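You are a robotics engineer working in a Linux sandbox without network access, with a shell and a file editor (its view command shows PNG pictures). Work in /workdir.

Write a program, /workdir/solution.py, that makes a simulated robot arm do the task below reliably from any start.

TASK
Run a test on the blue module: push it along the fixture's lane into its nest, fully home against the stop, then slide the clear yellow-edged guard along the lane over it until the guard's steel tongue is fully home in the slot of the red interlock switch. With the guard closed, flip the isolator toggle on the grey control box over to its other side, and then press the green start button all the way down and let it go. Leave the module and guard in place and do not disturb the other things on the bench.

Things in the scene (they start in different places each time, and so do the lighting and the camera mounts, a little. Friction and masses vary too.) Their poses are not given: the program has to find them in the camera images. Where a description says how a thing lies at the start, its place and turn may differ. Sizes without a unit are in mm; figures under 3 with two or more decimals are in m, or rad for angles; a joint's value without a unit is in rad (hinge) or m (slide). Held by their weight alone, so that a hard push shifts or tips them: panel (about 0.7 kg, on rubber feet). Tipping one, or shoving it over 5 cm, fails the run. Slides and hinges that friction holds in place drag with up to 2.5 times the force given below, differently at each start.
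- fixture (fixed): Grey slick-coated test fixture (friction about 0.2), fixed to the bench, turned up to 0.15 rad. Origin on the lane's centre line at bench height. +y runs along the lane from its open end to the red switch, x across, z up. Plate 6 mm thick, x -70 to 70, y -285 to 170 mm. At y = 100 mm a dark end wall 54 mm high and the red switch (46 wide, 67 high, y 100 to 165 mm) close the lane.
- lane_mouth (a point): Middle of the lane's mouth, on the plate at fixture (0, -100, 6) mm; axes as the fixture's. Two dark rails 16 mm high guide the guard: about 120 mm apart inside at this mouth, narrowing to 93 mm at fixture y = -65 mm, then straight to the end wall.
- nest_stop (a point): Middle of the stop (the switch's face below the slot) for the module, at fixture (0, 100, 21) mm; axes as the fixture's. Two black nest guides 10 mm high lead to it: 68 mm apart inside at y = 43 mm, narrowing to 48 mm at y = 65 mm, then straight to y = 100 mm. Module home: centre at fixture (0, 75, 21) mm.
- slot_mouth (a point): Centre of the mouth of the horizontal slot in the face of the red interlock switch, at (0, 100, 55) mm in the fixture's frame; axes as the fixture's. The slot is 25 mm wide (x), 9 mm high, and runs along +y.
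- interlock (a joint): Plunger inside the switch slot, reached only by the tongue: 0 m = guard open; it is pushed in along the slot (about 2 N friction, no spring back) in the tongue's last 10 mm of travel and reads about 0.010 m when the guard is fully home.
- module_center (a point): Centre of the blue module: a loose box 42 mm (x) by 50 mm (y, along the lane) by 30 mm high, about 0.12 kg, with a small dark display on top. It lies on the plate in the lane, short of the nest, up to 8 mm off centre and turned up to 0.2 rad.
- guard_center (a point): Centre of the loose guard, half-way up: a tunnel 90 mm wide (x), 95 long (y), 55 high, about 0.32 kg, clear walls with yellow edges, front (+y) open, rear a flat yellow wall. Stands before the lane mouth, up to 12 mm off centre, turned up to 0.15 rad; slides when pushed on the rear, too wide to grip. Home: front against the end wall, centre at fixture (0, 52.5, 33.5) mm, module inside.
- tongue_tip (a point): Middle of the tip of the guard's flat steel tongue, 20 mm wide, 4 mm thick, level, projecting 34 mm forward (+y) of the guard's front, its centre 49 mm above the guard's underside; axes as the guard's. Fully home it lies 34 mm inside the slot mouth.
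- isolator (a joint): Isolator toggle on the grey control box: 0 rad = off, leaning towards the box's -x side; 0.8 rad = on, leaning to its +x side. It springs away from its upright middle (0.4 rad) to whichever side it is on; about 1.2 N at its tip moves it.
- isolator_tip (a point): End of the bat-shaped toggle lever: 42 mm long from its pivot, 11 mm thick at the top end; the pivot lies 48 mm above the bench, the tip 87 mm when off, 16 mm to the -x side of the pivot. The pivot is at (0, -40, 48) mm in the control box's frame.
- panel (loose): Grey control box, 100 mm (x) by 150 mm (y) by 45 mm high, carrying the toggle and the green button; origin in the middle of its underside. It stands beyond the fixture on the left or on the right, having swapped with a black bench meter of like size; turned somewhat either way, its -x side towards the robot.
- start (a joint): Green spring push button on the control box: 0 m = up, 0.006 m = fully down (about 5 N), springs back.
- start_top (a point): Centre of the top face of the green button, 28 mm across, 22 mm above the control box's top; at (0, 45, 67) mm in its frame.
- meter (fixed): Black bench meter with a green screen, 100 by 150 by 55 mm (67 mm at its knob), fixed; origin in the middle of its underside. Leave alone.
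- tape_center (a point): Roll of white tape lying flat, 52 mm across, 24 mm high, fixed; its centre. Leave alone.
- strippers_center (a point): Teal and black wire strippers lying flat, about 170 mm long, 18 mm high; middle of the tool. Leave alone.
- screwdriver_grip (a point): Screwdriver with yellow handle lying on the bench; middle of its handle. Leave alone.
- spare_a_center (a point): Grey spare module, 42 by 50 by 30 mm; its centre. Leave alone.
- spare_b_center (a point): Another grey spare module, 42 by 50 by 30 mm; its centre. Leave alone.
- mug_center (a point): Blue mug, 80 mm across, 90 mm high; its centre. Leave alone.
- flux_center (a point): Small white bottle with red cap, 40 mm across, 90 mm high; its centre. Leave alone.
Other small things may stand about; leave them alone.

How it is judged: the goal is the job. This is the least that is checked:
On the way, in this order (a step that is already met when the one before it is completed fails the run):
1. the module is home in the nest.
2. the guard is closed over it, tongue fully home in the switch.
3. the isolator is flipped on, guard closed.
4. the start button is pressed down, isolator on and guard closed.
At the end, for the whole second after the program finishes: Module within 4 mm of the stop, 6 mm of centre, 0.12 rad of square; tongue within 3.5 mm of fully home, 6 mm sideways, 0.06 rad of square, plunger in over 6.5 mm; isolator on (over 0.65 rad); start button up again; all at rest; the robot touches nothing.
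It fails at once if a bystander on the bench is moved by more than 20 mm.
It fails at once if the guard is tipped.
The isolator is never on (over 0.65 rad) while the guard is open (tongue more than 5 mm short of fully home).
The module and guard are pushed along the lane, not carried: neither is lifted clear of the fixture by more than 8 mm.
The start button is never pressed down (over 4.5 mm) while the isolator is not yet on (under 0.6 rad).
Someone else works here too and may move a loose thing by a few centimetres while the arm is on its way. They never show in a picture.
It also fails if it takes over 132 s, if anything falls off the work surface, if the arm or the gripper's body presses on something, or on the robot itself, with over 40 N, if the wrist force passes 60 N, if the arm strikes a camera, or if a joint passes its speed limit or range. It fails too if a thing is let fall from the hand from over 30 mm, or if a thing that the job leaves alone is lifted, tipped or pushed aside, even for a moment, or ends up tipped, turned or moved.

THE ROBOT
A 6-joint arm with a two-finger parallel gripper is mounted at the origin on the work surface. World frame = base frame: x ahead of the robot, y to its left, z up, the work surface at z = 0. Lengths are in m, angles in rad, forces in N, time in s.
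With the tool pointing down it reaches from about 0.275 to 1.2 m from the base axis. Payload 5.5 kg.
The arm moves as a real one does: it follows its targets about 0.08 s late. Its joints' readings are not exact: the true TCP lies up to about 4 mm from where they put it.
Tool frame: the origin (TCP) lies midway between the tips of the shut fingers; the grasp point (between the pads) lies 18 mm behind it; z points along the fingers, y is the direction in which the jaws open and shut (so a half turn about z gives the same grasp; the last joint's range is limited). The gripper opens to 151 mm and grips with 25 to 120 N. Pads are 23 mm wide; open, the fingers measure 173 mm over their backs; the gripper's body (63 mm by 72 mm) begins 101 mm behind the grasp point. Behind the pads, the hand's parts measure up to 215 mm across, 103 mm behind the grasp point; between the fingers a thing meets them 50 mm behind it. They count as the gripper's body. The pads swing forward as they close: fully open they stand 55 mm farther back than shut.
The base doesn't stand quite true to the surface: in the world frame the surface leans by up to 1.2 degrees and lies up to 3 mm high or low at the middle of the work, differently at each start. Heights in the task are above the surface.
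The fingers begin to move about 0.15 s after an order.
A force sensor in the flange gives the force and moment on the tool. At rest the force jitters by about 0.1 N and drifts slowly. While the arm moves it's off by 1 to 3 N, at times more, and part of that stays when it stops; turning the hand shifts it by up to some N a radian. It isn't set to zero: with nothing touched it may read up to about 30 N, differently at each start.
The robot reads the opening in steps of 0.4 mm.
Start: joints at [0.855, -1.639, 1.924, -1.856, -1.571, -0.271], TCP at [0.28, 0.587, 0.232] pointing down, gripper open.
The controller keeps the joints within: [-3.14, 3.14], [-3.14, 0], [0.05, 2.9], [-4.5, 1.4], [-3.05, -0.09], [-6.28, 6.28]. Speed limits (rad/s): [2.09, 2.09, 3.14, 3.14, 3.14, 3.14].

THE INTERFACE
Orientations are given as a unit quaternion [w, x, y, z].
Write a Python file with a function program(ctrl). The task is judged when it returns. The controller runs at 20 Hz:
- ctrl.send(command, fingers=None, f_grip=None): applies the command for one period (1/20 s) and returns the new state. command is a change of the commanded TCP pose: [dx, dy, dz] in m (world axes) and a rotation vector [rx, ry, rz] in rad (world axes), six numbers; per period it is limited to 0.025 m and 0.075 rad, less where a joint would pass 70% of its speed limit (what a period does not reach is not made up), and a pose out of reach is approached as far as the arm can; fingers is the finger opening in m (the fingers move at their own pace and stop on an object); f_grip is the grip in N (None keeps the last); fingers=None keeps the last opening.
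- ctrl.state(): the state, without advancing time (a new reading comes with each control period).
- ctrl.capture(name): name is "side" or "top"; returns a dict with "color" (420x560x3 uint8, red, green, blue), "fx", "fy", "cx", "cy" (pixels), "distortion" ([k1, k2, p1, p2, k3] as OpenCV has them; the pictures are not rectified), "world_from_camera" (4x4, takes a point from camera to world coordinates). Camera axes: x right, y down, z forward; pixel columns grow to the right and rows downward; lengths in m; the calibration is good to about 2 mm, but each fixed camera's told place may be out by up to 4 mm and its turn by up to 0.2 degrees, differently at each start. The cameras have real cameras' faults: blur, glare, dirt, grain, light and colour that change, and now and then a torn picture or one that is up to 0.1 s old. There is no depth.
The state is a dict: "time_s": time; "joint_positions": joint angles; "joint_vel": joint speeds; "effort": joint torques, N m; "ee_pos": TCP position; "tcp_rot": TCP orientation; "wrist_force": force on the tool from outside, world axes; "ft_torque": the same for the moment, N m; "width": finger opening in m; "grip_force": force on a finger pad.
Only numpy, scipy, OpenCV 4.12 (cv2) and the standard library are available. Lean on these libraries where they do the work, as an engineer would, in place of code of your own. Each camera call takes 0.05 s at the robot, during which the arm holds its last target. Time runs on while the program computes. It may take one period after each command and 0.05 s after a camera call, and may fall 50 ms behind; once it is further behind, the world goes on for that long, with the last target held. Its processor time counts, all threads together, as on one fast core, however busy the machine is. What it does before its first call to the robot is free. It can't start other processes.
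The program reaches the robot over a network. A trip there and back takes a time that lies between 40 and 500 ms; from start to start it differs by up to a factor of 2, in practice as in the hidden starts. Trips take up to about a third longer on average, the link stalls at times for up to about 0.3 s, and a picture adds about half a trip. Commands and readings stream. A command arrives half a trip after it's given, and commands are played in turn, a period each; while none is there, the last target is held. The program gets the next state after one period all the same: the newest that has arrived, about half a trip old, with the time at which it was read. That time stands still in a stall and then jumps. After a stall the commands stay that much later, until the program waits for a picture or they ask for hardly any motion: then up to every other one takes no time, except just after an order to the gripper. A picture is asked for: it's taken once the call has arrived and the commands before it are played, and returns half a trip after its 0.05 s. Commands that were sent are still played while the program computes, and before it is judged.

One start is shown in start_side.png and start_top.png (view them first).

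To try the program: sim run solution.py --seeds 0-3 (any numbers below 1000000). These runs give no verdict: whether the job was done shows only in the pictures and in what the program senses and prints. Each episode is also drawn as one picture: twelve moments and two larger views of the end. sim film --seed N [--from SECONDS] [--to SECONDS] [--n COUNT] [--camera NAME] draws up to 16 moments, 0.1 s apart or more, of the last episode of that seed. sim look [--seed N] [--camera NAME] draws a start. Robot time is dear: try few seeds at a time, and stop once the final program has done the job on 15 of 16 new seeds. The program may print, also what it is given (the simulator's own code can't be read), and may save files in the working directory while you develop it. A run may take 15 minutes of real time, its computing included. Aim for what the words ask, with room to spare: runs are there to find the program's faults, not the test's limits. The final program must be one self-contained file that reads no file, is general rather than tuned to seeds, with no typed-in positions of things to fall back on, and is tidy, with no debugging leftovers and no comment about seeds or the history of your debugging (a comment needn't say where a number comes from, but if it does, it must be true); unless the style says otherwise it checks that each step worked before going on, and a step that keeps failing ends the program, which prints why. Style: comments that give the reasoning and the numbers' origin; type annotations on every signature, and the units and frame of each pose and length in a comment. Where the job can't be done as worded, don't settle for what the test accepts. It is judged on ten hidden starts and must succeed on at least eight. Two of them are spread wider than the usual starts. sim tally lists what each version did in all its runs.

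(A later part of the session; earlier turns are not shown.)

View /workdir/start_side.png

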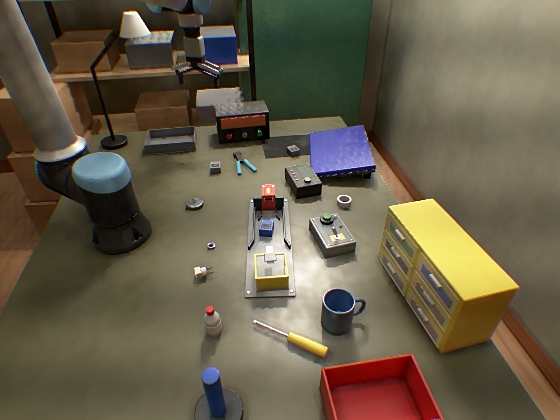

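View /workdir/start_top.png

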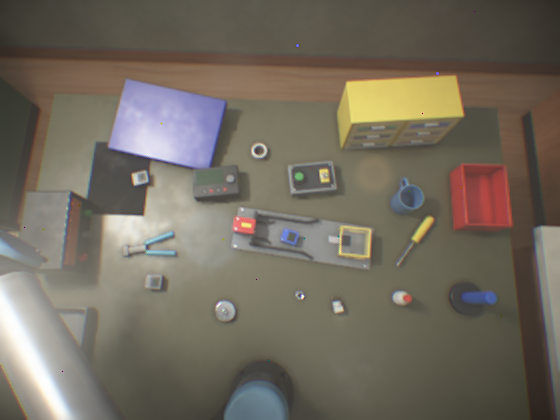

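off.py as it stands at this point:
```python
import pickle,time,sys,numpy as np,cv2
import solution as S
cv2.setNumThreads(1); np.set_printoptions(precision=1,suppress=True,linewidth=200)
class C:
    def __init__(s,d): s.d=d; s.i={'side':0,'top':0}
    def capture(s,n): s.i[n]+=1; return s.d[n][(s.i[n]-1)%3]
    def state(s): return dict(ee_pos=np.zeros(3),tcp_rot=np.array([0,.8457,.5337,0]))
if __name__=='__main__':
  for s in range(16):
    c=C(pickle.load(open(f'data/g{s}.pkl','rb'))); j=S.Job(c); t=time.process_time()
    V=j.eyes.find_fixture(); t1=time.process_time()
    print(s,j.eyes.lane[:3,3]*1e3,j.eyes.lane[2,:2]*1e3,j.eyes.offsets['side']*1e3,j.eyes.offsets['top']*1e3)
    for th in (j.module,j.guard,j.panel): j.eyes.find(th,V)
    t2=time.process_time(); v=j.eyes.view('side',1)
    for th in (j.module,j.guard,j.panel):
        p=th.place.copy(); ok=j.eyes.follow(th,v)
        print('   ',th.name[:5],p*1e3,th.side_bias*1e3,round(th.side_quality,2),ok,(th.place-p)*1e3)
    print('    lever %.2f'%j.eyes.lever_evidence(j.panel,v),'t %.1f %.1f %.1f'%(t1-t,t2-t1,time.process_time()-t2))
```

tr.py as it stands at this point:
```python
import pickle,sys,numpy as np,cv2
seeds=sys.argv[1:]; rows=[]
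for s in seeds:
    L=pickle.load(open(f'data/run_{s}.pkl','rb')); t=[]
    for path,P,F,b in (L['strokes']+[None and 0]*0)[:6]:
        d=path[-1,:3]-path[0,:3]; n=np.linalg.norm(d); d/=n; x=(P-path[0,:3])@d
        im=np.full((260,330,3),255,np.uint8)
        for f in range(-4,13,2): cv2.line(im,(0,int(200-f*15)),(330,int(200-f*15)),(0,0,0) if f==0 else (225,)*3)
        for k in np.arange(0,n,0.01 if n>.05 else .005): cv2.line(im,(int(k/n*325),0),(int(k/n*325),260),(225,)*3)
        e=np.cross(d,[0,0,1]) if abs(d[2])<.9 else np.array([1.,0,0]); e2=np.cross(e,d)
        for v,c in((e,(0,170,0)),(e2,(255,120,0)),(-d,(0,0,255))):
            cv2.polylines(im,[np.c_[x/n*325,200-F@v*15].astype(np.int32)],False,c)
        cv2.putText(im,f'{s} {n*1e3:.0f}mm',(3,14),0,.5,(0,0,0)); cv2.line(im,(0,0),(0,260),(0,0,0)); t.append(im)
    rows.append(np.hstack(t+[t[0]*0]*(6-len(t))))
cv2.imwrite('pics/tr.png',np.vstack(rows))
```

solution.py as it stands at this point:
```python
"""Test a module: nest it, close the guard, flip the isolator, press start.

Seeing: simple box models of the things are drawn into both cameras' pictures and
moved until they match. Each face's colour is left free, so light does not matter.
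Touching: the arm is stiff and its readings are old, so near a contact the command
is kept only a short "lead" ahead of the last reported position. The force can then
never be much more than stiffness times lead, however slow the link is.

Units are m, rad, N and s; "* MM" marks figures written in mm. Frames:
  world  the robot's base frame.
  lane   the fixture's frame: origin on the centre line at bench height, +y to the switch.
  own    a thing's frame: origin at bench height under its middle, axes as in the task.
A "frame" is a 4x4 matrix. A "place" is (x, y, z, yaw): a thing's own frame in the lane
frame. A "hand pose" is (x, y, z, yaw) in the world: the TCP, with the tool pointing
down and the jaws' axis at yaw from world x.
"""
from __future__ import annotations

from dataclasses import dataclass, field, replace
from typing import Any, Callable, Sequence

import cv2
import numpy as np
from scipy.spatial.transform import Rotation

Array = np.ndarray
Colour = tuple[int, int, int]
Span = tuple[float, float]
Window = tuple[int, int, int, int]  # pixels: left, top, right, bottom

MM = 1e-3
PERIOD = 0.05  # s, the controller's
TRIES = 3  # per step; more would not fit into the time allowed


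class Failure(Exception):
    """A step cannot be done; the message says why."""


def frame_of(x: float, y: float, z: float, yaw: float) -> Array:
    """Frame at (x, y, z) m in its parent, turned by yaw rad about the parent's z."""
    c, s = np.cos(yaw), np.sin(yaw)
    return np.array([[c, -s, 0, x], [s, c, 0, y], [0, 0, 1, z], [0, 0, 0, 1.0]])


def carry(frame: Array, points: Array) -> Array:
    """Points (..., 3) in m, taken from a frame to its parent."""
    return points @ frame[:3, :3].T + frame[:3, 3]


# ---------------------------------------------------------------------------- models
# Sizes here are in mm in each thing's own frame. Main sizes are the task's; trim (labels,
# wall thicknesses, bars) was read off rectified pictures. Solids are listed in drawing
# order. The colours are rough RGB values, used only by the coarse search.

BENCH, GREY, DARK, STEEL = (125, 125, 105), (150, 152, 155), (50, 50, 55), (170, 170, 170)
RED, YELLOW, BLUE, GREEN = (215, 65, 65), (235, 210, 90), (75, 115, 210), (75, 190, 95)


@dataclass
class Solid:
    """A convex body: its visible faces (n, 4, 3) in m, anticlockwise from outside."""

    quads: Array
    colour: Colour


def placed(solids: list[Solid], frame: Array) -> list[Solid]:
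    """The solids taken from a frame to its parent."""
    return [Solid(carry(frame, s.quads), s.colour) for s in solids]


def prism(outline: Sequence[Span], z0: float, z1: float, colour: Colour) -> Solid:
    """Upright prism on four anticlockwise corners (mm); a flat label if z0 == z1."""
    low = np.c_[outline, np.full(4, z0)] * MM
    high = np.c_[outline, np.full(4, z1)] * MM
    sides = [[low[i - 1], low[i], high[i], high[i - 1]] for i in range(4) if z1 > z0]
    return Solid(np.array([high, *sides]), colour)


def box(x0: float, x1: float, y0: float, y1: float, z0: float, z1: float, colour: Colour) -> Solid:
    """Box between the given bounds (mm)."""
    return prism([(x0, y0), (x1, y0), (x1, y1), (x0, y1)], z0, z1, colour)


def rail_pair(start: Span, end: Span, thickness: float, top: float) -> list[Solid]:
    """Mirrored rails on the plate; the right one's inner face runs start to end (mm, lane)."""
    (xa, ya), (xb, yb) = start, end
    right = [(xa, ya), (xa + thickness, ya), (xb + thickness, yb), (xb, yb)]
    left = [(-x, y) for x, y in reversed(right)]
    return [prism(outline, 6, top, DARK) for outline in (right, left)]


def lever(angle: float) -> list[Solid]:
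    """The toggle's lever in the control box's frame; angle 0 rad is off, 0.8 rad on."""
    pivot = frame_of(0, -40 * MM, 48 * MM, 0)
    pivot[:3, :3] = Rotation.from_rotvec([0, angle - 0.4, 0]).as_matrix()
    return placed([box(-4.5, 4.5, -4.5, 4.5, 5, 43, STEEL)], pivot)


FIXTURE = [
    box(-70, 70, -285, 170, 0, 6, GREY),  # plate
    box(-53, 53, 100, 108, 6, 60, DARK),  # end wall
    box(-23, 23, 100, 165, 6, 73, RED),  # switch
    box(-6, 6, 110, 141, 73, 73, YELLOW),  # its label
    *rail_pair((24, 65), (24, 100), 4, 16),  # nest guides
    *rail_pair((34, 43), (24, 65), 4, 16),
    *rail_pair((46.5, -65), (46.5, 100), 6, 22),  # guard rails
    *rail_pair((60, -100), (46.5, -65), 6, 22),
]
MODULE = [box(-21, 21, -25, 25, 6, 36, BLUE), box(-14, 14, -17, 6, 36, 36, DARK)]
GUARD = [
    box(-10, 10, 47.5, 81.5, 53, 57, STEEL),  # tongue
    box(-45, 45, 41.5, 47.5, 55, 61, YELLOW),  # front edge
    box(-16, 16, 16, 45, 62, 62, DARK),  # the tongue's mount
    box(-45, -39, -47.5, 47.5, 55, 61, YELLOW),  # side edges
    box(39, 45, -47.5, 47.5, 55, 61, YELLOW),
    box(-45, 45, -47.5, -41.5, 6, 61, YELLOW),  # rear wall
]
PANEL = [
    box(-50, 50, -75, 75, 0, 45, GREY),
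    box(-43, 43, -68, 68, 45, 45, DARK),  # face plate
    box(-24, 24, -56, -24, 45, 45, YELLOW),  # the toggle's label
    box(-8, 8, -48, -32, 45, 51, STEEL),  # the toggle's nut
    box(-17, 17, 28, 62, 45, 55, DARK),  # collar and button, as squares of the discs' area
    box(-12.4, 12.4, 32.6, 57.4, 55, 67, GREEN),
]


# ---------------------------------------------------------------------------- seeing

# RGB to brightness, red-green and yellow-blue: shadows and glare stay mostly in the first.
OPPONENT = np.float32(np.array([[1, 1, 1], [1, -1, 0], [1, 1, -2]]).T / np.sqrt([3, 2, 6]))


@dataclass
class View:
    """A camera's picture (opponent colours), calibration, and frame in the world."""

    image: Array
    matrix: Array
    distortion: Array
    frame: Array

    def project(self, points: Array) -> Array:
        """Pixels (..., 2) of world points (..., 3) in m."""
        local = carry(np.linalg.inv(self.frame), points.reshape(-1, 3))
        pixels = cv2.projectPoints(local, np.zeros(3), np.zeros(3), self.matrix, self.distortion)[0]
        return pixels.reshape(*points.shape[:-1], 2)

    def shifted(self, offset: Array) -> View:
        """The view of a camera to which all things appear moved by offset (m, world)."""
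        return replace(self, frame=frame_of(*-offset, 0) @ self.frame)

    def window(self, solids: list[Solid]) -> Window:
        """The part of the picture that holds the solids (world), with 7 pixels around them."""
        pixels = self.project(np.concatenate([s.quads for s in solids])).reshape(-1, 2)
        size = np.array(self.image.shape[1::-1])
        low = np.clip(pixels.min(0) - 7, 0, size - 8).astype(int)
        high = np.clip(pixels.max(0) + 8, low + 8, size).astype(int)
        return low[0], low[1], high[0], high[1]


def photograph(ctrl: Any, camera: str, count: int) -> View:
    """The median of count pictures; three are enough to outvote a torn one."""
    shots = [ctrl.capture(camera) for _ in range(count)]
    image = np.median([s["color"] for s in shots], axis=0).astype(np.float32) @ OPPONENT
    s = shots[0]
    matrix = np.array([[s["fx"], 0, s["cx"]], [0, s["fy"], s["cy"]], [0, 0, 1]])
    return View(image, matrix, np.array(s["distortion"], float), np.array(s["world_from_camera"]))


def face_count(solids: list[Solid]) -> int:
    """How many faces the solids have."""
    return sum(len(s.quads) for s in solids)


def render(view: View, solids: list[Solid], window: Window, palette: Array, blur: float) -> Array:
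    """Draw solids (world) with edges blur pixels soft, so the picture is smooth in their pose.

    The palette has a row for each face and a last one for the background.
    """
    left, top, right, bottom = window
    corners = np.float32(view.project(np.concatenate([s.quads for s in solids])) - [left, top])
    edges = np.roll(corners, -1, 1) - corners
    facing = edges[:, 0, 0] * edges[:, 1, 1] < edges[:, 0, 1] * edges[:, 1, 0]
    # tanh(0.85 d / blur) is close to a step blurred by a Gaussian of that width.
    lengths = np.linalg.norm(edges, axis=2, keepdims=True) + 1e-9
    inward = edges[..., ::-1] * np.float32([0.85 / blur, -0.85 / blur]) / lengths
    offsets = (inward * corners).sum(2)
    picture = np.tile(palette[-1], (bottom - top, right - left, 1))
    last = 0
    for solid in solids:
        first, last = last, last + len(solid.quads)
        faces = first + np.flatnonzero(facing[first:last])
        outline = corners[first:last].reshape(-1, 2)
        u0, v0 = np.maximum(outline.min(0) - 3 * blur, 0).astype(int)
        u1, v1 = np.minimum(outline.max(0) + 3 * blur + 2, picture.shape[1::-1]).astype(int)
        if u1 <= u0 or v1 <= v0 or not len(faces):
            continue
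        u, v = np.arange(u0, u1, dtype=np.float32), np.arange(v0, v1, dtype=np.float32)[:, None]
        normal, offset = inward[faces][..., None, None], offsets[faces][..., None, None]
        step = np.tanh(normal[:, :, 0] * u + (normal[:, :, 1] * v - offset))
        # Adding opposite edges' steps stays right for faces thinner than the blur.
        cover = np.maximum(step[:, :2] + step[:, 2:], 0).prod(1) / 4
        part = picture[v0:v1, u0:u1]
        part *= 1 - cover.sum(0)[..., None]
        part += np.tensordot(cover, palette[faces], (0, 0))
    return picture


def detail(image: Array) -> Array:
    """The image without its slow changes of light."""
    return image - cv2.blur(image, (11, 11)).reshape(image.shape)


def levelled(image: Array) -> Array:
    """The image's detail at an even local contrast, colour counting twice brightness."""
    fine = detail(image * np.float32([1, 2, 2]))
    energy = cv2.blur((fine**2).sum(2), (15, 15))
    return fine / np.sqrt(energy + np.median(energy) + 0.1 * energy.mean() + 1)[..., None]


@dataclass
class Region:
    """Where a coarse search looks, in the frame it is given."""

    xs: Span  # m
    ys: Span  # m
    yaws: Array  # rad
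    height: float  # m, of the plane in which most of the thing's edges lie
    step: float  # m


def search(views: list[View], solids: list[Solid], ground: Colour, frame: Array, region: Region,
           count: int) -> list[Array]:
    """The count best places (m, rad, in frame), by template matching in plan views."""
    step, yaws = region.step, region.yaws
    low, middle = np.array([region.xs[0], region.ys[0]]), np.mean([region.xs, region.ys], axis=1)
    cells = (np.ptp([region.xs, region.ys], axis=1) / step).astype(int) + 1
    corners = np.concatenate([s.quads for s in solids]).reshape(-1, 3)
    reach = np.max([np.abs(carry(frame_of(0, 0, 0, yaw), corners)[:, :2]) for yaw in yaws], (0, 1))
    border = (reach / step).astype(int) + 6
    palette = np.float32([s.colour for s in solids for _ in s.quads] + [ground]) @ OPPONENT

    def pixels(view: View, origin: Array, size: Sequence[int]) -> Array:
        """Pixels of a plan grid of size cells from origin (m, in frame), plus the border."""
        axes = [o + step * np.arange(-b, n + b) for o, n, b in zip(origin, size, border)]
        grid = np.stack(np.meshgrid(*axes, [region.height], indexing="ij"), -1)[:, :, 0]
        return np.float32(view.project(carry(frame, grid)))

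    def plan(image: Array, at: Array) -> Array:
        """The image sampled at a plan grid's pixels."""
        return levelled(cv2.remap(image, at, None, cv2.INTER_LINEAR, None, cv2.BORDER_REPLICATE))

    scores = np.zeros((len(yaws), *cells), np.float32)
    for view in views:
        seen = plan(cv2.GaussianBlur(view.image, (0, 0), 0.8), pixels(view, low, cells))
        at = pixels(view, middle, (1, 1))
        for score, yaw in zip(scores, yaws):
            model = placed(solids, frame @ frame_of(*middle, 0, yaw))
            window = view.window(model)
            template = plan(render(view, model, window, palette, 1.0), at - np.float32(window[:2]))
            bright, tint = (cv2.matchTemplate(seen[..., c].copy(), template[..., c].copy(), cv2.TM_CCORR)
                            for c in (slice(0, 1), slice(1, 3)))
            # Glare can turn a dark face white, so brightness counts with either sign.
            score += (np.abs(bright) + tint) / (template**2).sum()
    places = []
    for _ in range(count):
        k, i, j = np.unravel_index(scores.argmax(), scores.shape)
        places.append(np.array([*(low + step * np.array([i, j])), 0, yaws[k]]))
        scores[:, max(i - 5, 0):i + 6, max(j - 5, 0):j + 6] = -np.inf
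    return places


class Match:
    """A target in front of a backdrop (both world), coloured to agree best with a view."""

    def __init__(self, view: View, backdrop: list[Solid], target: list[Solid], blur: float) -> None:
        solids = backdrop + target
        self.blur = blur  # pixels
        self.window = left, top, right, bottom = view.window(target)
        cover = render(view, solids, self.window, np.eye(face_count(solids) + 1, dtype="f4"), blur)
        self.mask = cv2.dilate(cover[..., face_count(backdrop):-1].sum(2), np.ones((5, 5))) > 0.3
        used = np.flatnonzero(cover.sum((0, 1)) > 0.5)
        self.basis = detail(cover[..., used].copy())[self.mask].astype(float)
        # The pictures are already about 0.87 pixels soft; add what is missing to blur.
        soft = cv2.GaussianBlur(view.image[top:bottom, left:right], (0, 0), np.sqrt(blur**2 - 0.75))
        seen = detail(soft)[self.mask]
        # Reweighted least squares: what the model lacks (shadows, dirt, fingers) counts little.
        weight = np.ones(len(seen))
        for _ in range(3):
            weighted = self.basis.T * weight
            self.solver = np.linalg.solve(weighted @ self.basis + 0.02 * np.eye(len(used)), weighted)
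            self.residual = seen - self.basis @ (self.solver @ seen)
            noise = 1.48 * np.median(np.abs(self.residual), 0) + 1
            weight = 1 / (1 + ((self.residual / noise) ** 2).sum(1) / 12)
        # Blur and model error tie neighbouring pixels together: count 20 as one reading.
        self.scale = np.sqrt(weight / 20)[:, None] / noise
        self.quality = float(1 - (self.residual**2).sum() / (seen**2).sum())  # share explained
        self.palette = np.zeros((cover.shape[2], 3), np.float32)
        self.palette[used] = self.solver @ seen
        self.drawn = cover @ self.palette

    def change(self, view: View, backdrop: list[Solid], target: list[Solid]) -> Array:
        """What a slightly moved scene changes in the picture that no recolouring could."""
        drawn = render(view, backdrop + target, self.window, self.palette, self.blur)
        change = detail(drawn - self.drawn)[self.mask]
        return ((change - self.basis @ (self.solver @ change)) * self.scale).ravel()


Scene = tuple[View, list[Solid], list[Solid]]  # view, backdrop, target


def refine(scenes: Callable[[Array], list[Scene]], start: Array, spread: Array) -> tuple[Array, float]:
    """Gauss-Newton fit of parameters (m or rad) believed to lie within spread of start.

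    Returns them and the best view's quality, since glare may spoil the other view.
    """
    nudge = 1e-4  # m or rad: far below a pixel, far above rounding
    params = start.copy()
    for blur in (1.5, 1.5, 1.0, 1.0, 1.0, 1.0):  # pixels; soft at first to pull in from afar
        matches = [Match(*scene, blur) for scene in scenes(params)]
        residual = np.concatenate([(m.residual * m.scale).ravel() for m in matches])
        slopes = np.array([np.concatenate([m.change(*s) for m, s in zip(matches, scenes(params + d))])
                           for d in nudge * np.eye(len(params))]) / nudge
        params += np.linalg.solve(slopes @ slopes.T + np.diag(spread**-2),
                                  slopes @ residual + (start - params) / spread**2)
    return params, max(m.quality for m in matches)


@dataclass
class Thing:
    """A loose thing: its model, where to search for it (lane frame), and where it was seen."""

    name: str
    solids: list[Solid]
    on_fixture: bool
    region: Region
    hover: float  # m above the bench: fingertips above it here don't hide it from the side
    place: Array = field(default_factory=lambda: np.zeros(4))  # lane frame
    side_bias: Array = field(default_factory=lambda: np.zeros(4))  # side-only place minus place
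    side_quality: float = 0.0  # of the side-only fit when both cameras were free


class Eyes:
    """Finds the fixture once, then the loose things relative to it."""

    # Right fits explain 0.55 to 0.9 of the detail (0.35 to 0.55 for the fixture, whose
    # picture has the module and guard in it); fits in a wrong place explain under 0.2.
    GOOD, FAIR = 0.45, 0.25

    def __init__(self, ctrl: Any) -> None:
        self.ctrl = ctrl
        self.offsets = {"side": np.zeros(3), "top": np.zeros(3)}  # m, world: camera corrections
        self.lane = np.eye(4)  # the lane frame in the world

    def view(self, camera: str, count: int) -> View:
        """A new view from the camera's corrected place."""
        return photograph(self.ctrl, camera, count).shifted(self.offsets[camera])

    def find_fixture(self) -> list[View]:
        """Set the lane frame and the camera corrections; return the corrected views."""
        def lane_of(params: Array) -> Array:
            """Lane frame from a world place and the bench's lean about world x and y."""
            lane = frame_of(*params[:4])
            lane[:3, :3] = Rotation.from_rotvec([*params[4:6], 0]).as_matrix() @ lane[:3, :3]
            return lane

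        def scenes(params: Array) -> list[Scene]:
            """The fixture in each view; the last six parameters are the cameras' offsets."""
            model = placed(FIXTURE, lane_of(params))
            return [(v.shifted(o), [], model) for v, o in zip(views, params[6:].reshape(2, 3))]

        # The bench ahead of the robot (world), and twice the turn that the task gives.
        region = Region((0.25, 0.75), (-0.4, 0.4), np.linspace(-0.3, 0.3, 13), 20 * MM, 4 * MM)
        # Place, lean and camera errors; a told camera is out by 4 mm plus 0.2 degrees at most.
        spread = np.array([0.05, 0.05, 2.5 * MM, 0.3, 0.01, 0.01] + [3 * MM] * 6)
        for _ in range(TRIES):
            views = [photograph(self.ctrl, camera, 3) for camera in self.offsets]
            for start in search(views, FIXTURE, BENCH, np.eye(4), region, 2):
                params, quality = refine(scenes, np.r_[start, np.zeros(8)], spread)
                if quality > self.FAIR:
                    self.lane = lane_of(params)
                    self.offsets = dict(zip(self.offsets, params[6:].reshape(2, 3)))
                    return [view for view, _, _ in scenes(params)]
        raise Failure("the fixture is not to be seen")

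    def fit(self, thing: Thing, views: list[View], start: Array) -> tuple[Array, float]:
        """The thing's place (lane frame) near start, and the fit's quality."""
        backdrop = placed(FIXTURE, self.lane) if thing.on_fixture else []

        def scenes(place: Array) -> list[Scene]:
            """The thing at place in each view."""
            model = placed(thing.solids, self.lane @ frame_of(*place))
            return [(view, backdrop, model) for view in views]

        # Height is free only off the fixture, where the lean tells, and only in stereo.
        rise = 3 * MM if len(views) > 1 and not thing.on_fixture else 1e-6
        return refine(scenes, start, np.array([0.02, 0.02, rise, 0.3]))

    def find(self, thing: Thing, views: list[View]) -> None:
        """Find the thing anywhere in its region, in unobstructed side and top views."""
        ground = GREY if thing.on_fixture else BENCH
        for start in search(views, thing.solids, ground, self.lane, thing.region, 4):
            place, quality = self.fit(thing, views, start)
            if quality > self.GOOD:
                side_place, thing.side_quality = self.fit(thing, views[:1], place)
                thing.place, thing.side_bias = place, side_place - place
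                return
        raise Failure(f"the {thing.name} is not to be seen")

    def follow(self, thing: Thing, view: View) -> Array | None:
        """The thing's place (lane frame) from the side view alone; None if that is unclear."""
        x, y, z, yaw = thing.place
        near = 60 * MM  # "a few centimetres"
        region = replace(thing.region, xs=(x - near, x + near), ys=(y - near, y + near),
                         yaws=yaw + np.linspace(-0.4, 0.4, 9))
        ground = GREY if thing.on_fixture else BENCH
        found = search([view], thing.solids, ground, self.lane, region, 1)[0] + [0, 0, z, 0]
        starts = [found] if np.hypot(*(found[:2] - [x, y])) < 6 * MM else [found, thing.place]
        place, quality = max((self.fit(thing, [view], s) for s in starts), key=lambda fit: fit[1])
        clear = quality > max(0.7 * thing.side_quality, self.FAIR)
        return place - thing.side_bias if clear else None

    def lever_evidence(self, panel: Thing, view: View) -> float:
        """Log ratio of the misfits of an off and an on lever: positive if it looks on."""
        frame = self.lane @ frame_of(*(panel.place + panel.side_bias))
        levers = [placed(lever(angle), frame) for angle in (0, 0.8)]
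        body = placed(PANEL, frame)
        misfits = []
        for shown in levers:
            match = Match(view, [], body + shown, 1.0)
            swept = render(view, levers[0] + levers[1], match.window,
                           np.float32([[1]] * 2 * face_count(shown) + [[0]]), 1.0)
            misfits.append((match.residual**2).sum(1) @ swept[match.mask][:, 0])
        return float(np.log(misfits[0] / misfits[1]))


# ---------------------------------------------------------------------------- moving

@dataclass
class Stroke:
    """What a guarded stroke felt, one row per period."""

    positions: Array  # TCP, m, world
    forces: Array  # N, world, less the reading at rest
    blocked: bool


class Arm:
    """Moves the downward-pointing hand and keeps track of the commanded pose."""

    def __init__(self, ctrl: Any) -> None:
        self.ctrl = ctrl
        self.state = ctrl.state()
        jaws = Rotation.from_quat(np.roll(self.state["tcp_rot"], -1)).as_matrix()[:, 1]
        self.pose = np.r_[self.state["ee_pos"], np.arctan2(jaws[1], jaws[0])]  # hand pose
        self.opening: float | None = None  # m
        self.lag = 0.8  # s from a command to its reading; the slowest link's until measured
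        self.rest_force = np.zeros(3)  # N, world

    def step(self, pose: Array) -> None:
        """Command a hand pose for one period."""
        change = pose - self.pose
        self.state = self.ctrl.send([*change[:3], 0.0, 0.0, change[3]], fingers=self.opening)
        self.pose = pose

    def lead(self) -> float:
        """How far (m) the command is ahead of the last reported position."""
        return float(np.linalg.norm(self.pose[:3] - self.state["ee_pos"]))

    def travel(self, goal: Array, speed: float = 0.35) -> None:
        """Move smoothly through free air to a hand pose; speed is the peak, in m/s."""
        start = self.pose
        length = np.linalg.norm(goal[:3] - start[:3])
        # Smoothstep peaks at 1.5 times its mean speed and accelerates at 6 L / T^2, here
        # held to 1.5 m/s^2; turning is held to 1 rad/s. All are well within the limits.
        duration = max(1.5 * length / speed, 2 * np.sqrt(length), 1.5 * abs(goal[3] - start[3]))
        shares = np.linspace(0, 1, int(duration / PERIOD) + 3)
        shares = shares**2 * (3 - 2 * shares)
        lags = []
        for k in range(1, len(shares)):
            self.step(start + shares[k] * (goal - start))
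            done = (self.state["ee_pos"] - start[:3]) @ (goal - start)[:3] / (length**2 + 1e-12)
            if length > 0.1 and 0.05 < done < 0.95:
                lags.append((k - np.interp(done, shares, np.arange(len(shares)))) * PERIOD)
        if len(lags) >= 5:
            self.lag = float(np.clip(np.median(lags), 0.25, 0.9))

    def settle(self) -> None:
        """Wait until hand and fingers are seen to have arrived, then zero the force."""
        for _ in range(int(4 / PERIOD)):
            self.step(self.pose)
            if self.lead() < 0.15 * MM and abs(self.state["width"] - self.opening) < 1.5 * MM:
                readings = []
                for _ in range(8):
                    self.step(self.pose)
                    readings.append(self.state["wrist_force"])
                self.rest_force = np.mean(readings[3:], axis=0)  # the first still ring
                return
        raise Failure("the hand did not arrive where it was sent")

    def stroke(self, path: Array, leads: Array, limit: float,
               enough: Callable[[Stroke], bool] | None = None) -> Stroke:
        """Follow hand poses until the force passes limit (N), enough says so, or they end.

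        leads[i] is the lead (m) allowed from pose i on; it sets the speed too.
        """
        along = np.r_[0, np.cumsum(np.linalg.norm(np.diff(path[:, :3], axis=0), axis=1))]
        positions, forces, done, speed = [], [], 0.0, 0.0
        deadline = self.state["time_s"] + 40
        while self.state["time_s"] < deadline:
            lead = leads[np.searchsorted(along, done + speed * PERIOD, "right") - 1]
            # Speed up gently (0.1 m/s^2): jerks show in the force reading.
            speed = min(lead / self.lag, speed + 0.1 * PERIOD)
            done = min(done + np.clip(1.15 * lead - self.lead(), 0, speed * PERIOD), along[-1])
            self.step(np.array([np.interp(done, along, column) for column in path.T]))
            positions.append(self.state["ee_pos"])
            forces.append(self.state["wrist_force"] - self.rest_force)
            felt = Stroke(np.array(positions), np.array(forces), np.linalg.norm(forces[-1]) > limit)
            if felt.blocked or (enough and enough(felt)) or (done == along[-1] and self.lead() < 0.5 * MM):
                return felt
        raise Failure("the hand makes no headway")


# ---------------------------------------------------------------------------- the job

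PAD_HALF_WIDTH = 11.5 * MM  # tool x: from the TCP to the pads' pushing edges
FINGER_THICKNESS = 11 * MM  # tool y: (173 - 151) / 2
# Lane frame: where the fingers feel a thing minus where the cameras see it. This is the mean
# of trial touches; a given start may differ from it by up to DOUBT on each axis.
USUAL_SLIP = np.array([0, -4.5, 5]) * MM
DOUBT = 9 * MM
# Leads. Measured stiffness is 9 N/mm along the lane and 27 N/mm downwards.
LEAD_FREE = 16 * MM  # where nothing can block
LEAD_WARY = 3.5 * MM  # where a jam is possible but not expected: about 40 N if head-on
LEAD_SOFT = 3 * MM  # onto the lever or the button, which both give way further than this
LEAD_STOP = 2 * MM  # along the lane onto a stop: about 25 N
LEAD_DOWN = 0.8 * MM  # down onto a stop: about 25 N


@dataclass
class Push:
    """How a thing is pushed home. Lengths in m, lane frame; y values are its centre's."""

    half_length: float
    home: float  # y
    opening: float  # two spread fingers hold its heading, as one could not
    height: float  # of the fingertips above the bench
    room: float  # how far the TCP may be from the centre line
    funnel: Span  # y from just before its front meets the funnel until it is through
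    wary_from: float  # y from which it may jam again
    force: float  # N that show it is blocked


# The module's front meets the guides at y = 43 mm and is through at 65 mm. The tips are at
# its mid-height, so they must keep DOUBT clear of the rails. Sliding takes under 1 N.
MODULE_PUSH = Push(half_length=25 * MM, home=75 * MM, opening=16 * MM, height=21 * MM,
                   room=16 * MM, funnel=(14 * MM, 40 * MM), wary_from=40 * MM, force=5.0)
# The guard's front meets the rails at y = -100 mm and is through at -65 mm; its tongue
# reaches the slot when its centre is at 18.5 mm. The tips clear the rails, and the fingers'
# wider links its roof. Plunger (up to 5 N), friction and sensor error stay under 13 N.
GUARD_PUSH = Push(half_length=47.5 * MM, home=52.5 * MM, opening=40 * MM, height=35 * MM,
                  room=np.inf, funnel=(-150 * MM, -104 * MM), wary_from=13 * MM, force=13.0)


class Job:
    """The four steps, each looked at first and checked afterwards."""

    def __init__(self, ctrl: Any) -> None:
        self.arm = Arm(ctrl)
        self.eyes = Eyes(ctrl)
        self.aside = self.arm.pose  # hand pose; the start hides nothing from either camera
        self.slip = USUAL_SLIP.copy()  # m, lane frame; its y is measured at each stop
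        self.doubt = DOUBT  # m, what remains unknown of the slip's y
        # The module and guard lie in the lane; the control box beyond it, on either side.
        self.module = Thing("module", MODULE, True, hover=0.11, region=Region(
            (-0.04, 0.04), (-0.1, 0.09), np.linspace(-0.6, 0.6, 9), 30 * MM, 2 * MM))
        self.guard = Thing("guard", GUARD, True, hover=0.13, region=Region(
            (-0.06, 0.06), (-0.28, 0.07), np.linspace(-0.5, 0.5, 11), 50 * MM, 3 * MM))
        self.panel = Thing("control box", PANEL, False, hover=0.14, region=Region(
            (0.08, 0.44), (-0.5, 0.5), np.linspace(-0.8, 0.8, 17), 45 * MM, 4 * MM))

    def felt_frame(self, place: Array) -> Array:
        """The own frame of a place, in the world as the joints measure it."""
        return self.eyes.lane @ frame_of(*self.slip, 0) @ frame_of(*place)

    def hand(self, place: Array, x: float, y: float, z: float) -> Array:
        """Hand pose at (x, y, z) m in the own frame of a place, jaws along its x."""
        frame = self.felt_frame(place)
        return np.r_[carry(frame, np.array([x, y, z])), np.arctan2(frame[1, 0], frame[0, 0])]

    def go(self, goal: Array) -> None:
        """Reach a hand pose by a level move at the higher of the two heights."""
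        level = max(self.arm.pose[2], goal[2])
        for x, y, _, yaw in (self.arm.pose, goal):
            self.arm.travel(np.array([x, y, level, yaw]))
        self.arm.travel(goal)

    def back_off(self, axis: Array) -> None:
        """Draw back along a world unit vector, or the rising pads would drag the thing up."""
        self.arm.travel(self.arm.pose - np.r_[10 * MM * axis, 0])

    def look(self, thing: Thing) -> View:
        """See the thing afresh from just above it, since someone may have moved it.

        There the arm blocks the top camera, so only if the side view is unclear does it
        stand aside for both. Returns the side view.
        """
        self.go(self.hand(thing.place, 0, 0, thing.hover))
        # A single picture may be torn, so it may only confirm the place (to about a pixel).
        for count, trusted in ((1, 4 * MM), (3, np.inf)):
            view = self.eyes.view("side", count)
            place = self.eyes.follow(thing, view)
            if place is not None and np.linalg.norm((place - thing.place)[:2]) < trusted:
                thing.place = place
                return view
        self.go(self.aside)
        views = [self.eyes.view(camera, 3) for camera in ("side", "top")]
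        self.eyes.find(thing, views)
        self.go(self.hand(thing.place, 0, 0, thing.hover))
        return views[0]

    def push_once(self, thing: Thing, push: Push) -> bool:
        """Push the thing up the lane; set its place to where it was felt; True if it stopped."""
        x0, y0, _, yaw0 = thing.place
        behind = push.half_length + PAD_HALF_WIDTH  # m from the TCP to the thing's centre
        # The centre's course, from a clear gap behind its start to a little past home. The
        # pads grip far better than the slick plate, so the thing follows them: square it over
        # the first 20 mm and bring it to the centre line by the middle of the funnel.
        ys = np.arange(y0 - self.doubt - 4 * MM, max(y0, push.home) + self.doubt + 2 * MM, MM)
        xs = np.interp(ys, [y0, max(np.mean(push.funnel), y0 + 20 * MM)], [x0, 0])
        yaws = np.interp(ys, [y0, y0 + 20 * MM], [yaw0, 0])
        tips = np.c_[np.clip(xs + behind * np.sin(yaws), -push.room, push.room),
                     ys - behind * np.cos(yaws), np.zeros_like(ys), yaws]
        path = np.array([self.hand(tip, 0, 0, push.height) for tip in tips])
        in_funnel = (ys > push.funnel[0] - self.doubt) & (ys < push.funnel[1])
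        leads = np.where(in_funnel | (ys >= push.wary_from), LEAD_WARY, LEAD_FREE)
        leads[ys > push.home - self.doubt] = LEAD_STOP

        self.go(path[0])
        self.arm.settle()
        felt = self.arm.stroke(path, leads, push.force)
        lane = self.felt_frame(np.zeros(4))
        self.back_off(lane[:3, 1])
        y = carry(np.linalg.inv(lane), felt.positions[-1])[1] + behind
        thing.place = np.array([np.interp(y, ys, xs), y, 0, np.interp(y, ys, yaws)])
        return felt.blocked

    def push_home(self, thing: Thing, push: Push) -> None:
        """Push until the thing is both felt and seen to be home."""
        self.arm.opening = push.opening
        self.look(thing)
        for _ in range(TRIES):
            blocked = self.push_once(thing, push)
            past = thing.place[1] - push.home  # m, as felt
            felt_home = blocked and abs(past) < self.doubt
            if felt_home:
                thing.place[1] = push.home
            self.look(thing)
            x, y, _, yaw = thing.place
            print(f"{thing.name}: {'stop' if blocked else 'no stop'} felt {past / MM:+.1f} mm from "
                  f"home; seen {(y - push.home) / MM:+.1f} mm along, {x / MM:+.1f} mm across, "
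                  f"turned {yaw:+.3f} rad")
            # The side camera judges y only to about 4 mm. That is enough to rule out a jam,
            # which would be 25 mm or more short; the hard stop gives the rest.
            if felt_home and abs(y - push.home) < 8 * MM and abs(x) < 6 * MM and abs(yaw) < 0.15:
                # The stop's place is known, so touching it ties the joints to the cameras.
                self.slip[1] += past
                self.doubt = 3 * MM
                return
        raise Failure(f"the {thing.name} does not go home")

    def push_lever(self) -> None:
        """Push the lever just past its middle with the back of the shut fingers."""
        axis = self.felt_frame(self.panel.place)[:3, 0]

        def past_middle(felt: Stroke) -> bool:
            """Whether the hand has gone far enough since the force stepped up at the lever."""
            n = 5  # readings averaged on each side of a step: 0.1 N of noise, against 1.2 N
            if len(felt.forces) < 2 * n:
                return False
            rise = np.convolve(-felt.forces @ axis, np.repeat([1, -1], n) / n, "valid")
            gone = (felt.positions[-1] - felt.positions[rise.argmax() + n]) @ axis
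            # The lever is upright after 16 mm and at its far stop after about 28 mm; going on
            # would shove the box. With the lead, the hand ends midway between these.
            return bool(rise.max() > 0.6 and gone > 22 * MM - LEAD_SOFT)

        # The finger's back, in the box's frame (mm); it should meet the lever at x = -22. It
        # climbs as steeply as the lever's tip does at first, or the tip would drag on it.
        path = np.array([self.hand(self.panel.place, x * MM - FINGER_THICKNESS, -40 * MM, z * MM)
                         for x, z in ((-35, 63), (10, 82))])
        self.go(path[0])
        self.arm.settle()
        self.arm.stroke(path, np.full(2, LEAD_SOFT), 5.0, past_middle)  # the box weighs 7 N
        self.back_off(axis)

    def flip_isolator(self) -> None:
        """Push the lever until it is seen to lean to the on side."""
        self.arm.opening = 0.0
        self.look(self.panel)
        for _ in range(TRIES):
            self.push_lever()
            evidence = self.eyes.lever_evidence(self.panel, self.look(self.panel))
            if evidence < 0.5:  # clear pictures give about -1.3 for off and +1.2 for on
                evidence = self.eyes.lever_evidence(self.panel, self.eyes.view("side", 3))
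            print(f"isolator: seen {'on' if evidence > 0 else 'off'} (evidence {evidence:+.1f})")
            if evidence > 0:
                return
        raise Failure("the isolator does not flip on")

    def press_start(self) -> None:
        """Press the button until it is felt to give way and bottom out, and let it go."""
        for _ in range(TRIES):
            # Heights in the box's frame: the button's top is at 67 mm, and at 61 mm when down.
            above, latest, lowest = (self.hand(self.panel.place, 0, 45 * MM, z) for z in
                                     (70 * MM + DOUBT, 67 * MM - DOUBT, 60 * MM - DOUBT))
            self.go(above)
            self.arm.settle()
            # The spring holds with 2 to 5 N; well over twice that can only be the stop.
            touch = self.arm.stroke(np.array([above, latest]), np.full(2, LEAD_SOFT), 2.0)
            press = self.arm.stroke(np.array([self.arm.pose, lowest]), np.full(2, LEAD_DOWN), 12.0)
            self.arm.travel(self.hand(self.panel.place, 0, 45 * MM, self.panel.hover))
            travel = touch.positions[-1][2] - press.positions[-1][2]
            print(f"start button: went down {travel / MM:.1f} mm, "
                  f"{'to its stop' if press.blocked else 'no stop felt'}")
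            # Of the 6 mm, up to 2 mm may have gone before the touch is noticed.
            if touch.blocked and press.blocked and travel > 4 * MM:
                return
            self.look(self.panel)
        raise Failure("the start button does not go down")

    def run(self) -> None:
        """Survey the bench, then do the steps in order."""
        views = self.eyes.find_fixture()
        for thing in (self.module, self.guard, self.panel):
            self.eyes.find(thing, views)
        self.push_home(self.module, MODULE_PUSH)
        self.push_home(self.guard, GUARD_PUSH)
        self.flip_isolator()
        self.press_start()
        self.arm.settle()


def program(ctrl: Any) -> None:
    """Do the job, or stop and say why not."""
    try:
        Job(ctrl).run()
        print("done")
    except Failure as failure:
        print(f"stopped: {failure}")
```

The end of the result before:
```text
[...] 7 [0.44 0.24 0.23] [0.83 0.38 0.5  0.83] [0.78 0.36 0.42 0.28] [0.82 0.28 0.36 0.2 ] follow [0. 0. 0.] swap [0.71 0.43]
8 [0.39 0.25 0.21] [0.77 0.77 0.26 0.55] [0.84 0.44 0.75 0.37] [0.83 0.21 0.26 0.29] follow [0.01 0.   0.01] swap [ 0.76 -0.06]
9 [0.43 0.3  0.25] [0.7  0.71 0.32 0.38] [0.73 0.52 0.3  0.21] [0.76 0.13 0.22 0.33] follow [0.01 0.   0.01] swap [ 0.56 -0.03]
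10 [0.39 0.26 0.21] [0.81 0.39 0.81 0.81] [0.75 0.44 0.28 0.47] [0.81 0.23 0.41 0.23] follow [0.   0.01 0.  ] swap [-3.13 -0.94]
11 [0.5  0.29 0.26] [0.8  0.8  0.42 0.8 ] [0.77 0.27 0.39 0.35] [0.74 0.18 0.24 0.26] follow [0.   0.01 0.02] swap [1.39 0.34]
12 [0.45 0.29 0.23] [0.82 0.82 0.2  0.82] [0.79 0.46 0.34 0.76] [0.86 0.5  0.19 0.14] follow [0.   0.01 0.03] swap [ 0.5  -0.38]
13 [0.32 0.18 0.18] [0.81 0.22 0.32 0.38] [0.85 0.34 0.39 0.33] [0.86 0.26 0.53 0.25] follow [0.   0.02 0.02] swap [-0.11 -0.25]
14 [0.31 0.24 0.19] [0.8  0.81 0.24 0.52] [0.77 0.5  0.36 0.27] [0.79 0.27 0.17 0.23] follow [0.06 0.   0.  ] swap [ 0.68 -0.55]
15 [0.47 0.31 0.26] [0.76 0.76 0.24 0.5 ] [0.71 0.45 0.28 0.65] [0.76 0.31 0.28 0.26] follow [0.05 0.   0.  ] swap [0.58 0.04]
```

```bash
cd /workdir; python3 - <<'E'
s=open('solution.py').read()
def rep(a,b):
    global s
    assert s.count(a)==1,a
    s=s.replace(a,b)
rep('''    # Right fits explain 0.55 to 0.9 of the detail (0.35 to 0.55 for the fixture, whose
    # picture has the module and guard in it); fits in a wrong place explain under 0.2.
    GOOD, FAIR = 0.45, 0.25
''','''    # In the better view, right fits of a loose thing explain 0.7 to 0.9 of the detail and
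    # wrong ones mostly under 0.45. The fixture, with unmodelled things on it, gets 0.3 to 0.5.
    SURE, GOOD, FAIR = 0.65, 0.45, 0.22
''')
rep('''        for start in search(views, thing.solids, ground, self.lane, thing.region, 4):
            place, quality = self.fit(thing, views, start)
            if quality > self.GOOD:
                side_place, thing.side_quality = self.fit(thing, views[:1], place)
                thing.place, thing.side_bias = place, side_place - place
                return
        raise Failure(f"the {thing.name} is not to be seen")
''','''        best = self.GOOD
        for start in search(views, thing.solids, ground, self.lane, thing.region, 4):
            place, quality = self.fit(thing, views, start)
            if quality > best:
                thing.place, best = place, quality
            if quality > self.SURE:
                break
        if best <= self.GOOD:
            raise Failure(f"the {thing.name} is not to be seen")
        side_place, thing.side_quality = self.fit(thing, views[:1], thing.place)
        thing.side_bias = side_place - thing.place
''')
rep('''            if place is not None and np.linalg.norm((place - thing.place)[:2]) < trusted:
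                thing.place = place
''','''            shift = np.inf if place is None else np.linalg.norm((place - thing.place)[:2])
            if shift < trusted:
                if shift > 10 * MM:
                    print(f"{thing.name}: found {shift / MM:.0f} mm from where it was expected")
                thing.place = place
''')
open('solution.py','w').write(s)
E
cat > stress.txt <<'E'

def _run(self):
    views=self.eyes.find_fixture()
    for th in (self.module,self.guard,self.panel): self.eyes.find(th,views)
    self.arm.opening=0.0
    def shove(th,a,b):
        self.go(self.hand(th.place,a[0],a[1],.13)); self.go(self.hand(th.place,*a)); self.arm.travel(self.hand(th.place,*b),.04)
        self.arm.travel(self.hand(th.place,*a)); self.go(self.hand(th.place,a[0],a[1],.13))
    m=self.module.place; s=np.sign(m[0]); shove(self.module,(-s*.042,.006,.027),(-s*(.032-.017+abs(m[0])),.006,.027))
    g=self.guard.place; s=np.sign(g[0]); shove(self.guard,(-s*.068,.012,.035),(-s*(.056-.022+abs(g[0])),.012,.035))
    shove(self.panel,(-.073,.02,.028),(-.04,.02,.028))
    self.push_home(self.module, MODULE_PUSH); self.push_home(self.guard, GUARD_PUSH); self.flip_isolator(); self.press_start(); self.arm.settle()
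Job.run=_run
E
cat solution.py harness.txt stress.txt > dev.py; for s in 6 9; do sim run dev.py --seeds $s; mv data/run_last.pkl data/run_$s.pkl; done; python3 tr.py 6 9
```

View /workdir/pics/tr.png

```text
seed 6: ran (86.14 s, 0.99 s of it while the program computed)
  peaks (forces smoothed over 0.04 s; joint_speed as a share of its limit): {'wrist_N': 22.5, 'joint_speed': 0.37}
  printed:
      [19.3-23.0] look module [ 15.8  -9.3   0.  -63.3] change [ 7.6 -0.5 -0.  -6.4]
      [25.2-36.6] stroke lag 0.42 blocked True len 99.2 end [0.4818 0.0938 0.0267] F [ 0.1 -5.8 -1.2]
      [36.9-38.7] look module [ 1.  73.4 -0.  -3.1] change [ 1.  -1.6 -0.  -3.1]
    module: stop felt +1.1 mm from home; seen -1.6 mm along, +1.0 mm across, turned -0.003 rad
    guard: found 16 mm from where it was expected
      [38.2-42.5] look guard [  20.2 -222.9    0.    19.3] change [ 16.3  -1.8   0.  -77.7]
      [45.0-61.4] stroke lag 0.37 blocked True len 283.0 end [0.4803 0.0485 0.0405] F [  0.2 -13.5  -2.4]
      [61.7-63.5] look guard [ 1.8 51.8 -0.  -7.5] change [ 1.8 -0.7 -0.  -7.5]
    guard: stop felt -0.2 mm from home; seen -0.7 mm along, +1.8 mm across, turned -0.008 rad
    control box: found 18 mm from where it was expected
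      [63.1-67.5] look control box [ 197.6 -286.3    1.1   75.2] change [ 18.4   0.5   0.  -29.3]
      [69.8-75.0] stroke lag 0.37 blocked False len 36.5 end [ 0.6567 -0.2791  0.0804] F [-0.3 -0.1 -0.1]
      [75.3-77.0] look control box [ 197.8 -286.4    1.1   76.2] change [ 0.1 -0.1  0.   1. ]
    isolator: seen on (evidence +1.4)
      [79.1-81.2] stroke lag 0.37 blocked True len 14.1 end [ 0.6659 -0.1937  0.0686] F [-0.7  0.8  2.2]
      [81.2-83.0] stroke lag 0.37 blocked True len 1.3 end [ 0.666  -0.1937  0.0642] F [-4.3  2.6 11.2]
    start button: went down 4.4 mm, to its stop
    done
seed 6 drawn, picture: /workdir/pics/film_24_6.png
1 run
seed 9: ran (103.27 s, 1.17 s of it while the program computed)
  peaks (forces smoothed over 0.04 s; joint_speed as a share of its limit): {'wrist_N': 20.98, 'joint_speed': 0.37}
  printed:
    module: found 13 mm from where it was expected
      [20.1-24.0] look module [1.580e+01 1.000e-01 0.000e+00 1.965e+02] change [12.3  2.4 -0.   5.8]
      [26.3-40.2] stroke lag 0.51 blocked True len 88.1 end [0.4939 0.0624 0.025 ] F [ 0.1 -5.3 -0.8]
      [40.5-42.4] look module [  2.  73.  -0. -62.] change [  2.  -2.  -0. -62.]
    module: stop felt -0.5 mm from home; seen -2.0 mm along, +2.0 mm across, turned -0.062 rad
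    guard: found 11 mm from where it was expected
      [41.8-47.0] look guard [ -22.1 -213.8    0.   -89.2] change [-11.4   0.4  -0.   45.4]
      [49.4-71.5] stroke lag 0.51 blocked True len 274.4 end [0.4979 0.0175 0.0393] F [  1.7 -13.6  -2.4]
      [71.8-73.9] look guard [-0.8 52.4 -0.  -9.9] change [-0.8 -0.1 -0.  -9.9]
    guard: stop felt -0.1 mm from home; seen -0.1 mm along, -0.8 mm across, turned -0.010 rad
    control box: found 19 mm from where it was expected
      [73.2-78.1] look control box [ 1.824e+02 -1.166e+02 -1.000e-01  1.207e+02] change [ 18.7   1.5   0.  -31.5]
      [80.4-87.1] stroke lag 0.50 blocked False len 36.7 end [ 0.6847 -0.1189  0.0807] F [ 0.4 -0.  -0.4]
      [87.4-89.2] look control box [ 1.825e+02 -1.166e+02 -1.000e-01  1.212e+02] change [0.1 0.  0.  0.5]
    isolator: seen on (evidence +0.4)
      [93.4-96.5] stroke lag 0.50 blocked True len 15.3 end [ 0.6796 -0.0331  0.067 ] F [-0.3 -0.2  2. ]
      [96.5-99.8] stroke lag 0.50 blocked True len 2.7 end [ 0.6798 -0.0332  0.0613] F [-5.   1.1 11.7]
    start button: went down 5.7 mm, to its stop
    done
seed 9 drawn, picture: /workdir/pics/film_25_9.png
1 run
```

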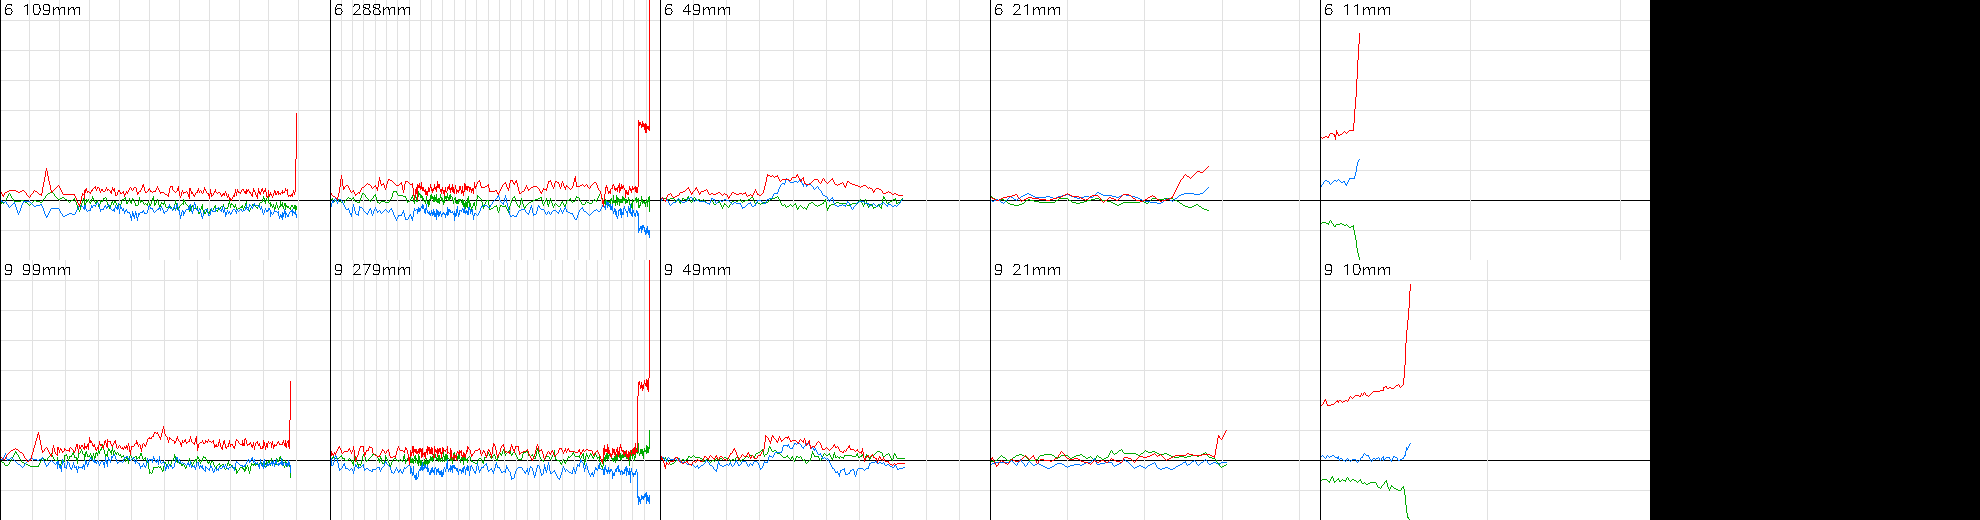

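```bash
cd /workdir; export OMP_NUM_THREADS=1 OPENBLAS_NUM_THREADS=1; cat > lev.py <<'E'
from off import *
rows=[]
for s in sys.argv[1:]:
    L=pickle.load(open(f'data/run_{s}.pkl','rb'))['shots']
    c=C({n:[r for m,r in L[:6] if m==n] for n in ('side','top')}); j=S.Job(c); e=j.eyes; V=e.find_fixture(); e.find(j.panel,V); t=[]
    for shot in (L[0][1],L[-1][1]):
        e.ctrl=C({'side':[shot]*3}); v=e.view('side',1); p=e.follow(j.panel,v); j.panel.place=p
        T=e.lane@S.frame_of(*(p+j.panel.side_bias)); ctr=v.project(S.carry(T,np.array([[0,-.04,.065]])))[0]
        im=cv2.resize(cv2.getRectSubPix(shot['color'],(31,31),tuple(ctr))[...,::-1],None,fx=9,fy=9,interpolation=cv2.INTER_CUBIC)
        for a in (-.4,.4):
            q=(v.project(S.carry(T,np.array([[.042*np.sin(a),-.04,.048+.042*np.cos(a)]])))[0]-ctr+15.5)*9; cv2.circle(im,tuple(q.astype(int)),2,(0,0,255),-1)
        cv2.putText(im,f'{s} {e.lever_evidence(j.panel,v):+.2f}',(3,14),0,.5,(255,0,255)); t.append(im)
    rows.append(np.vstack(t))
cv2.imwrite('pics/lev.png',np.hstack(rows))
E
python3 lev.py 2 3 4 10 6 9
```

View /workdir/pics/lev.png

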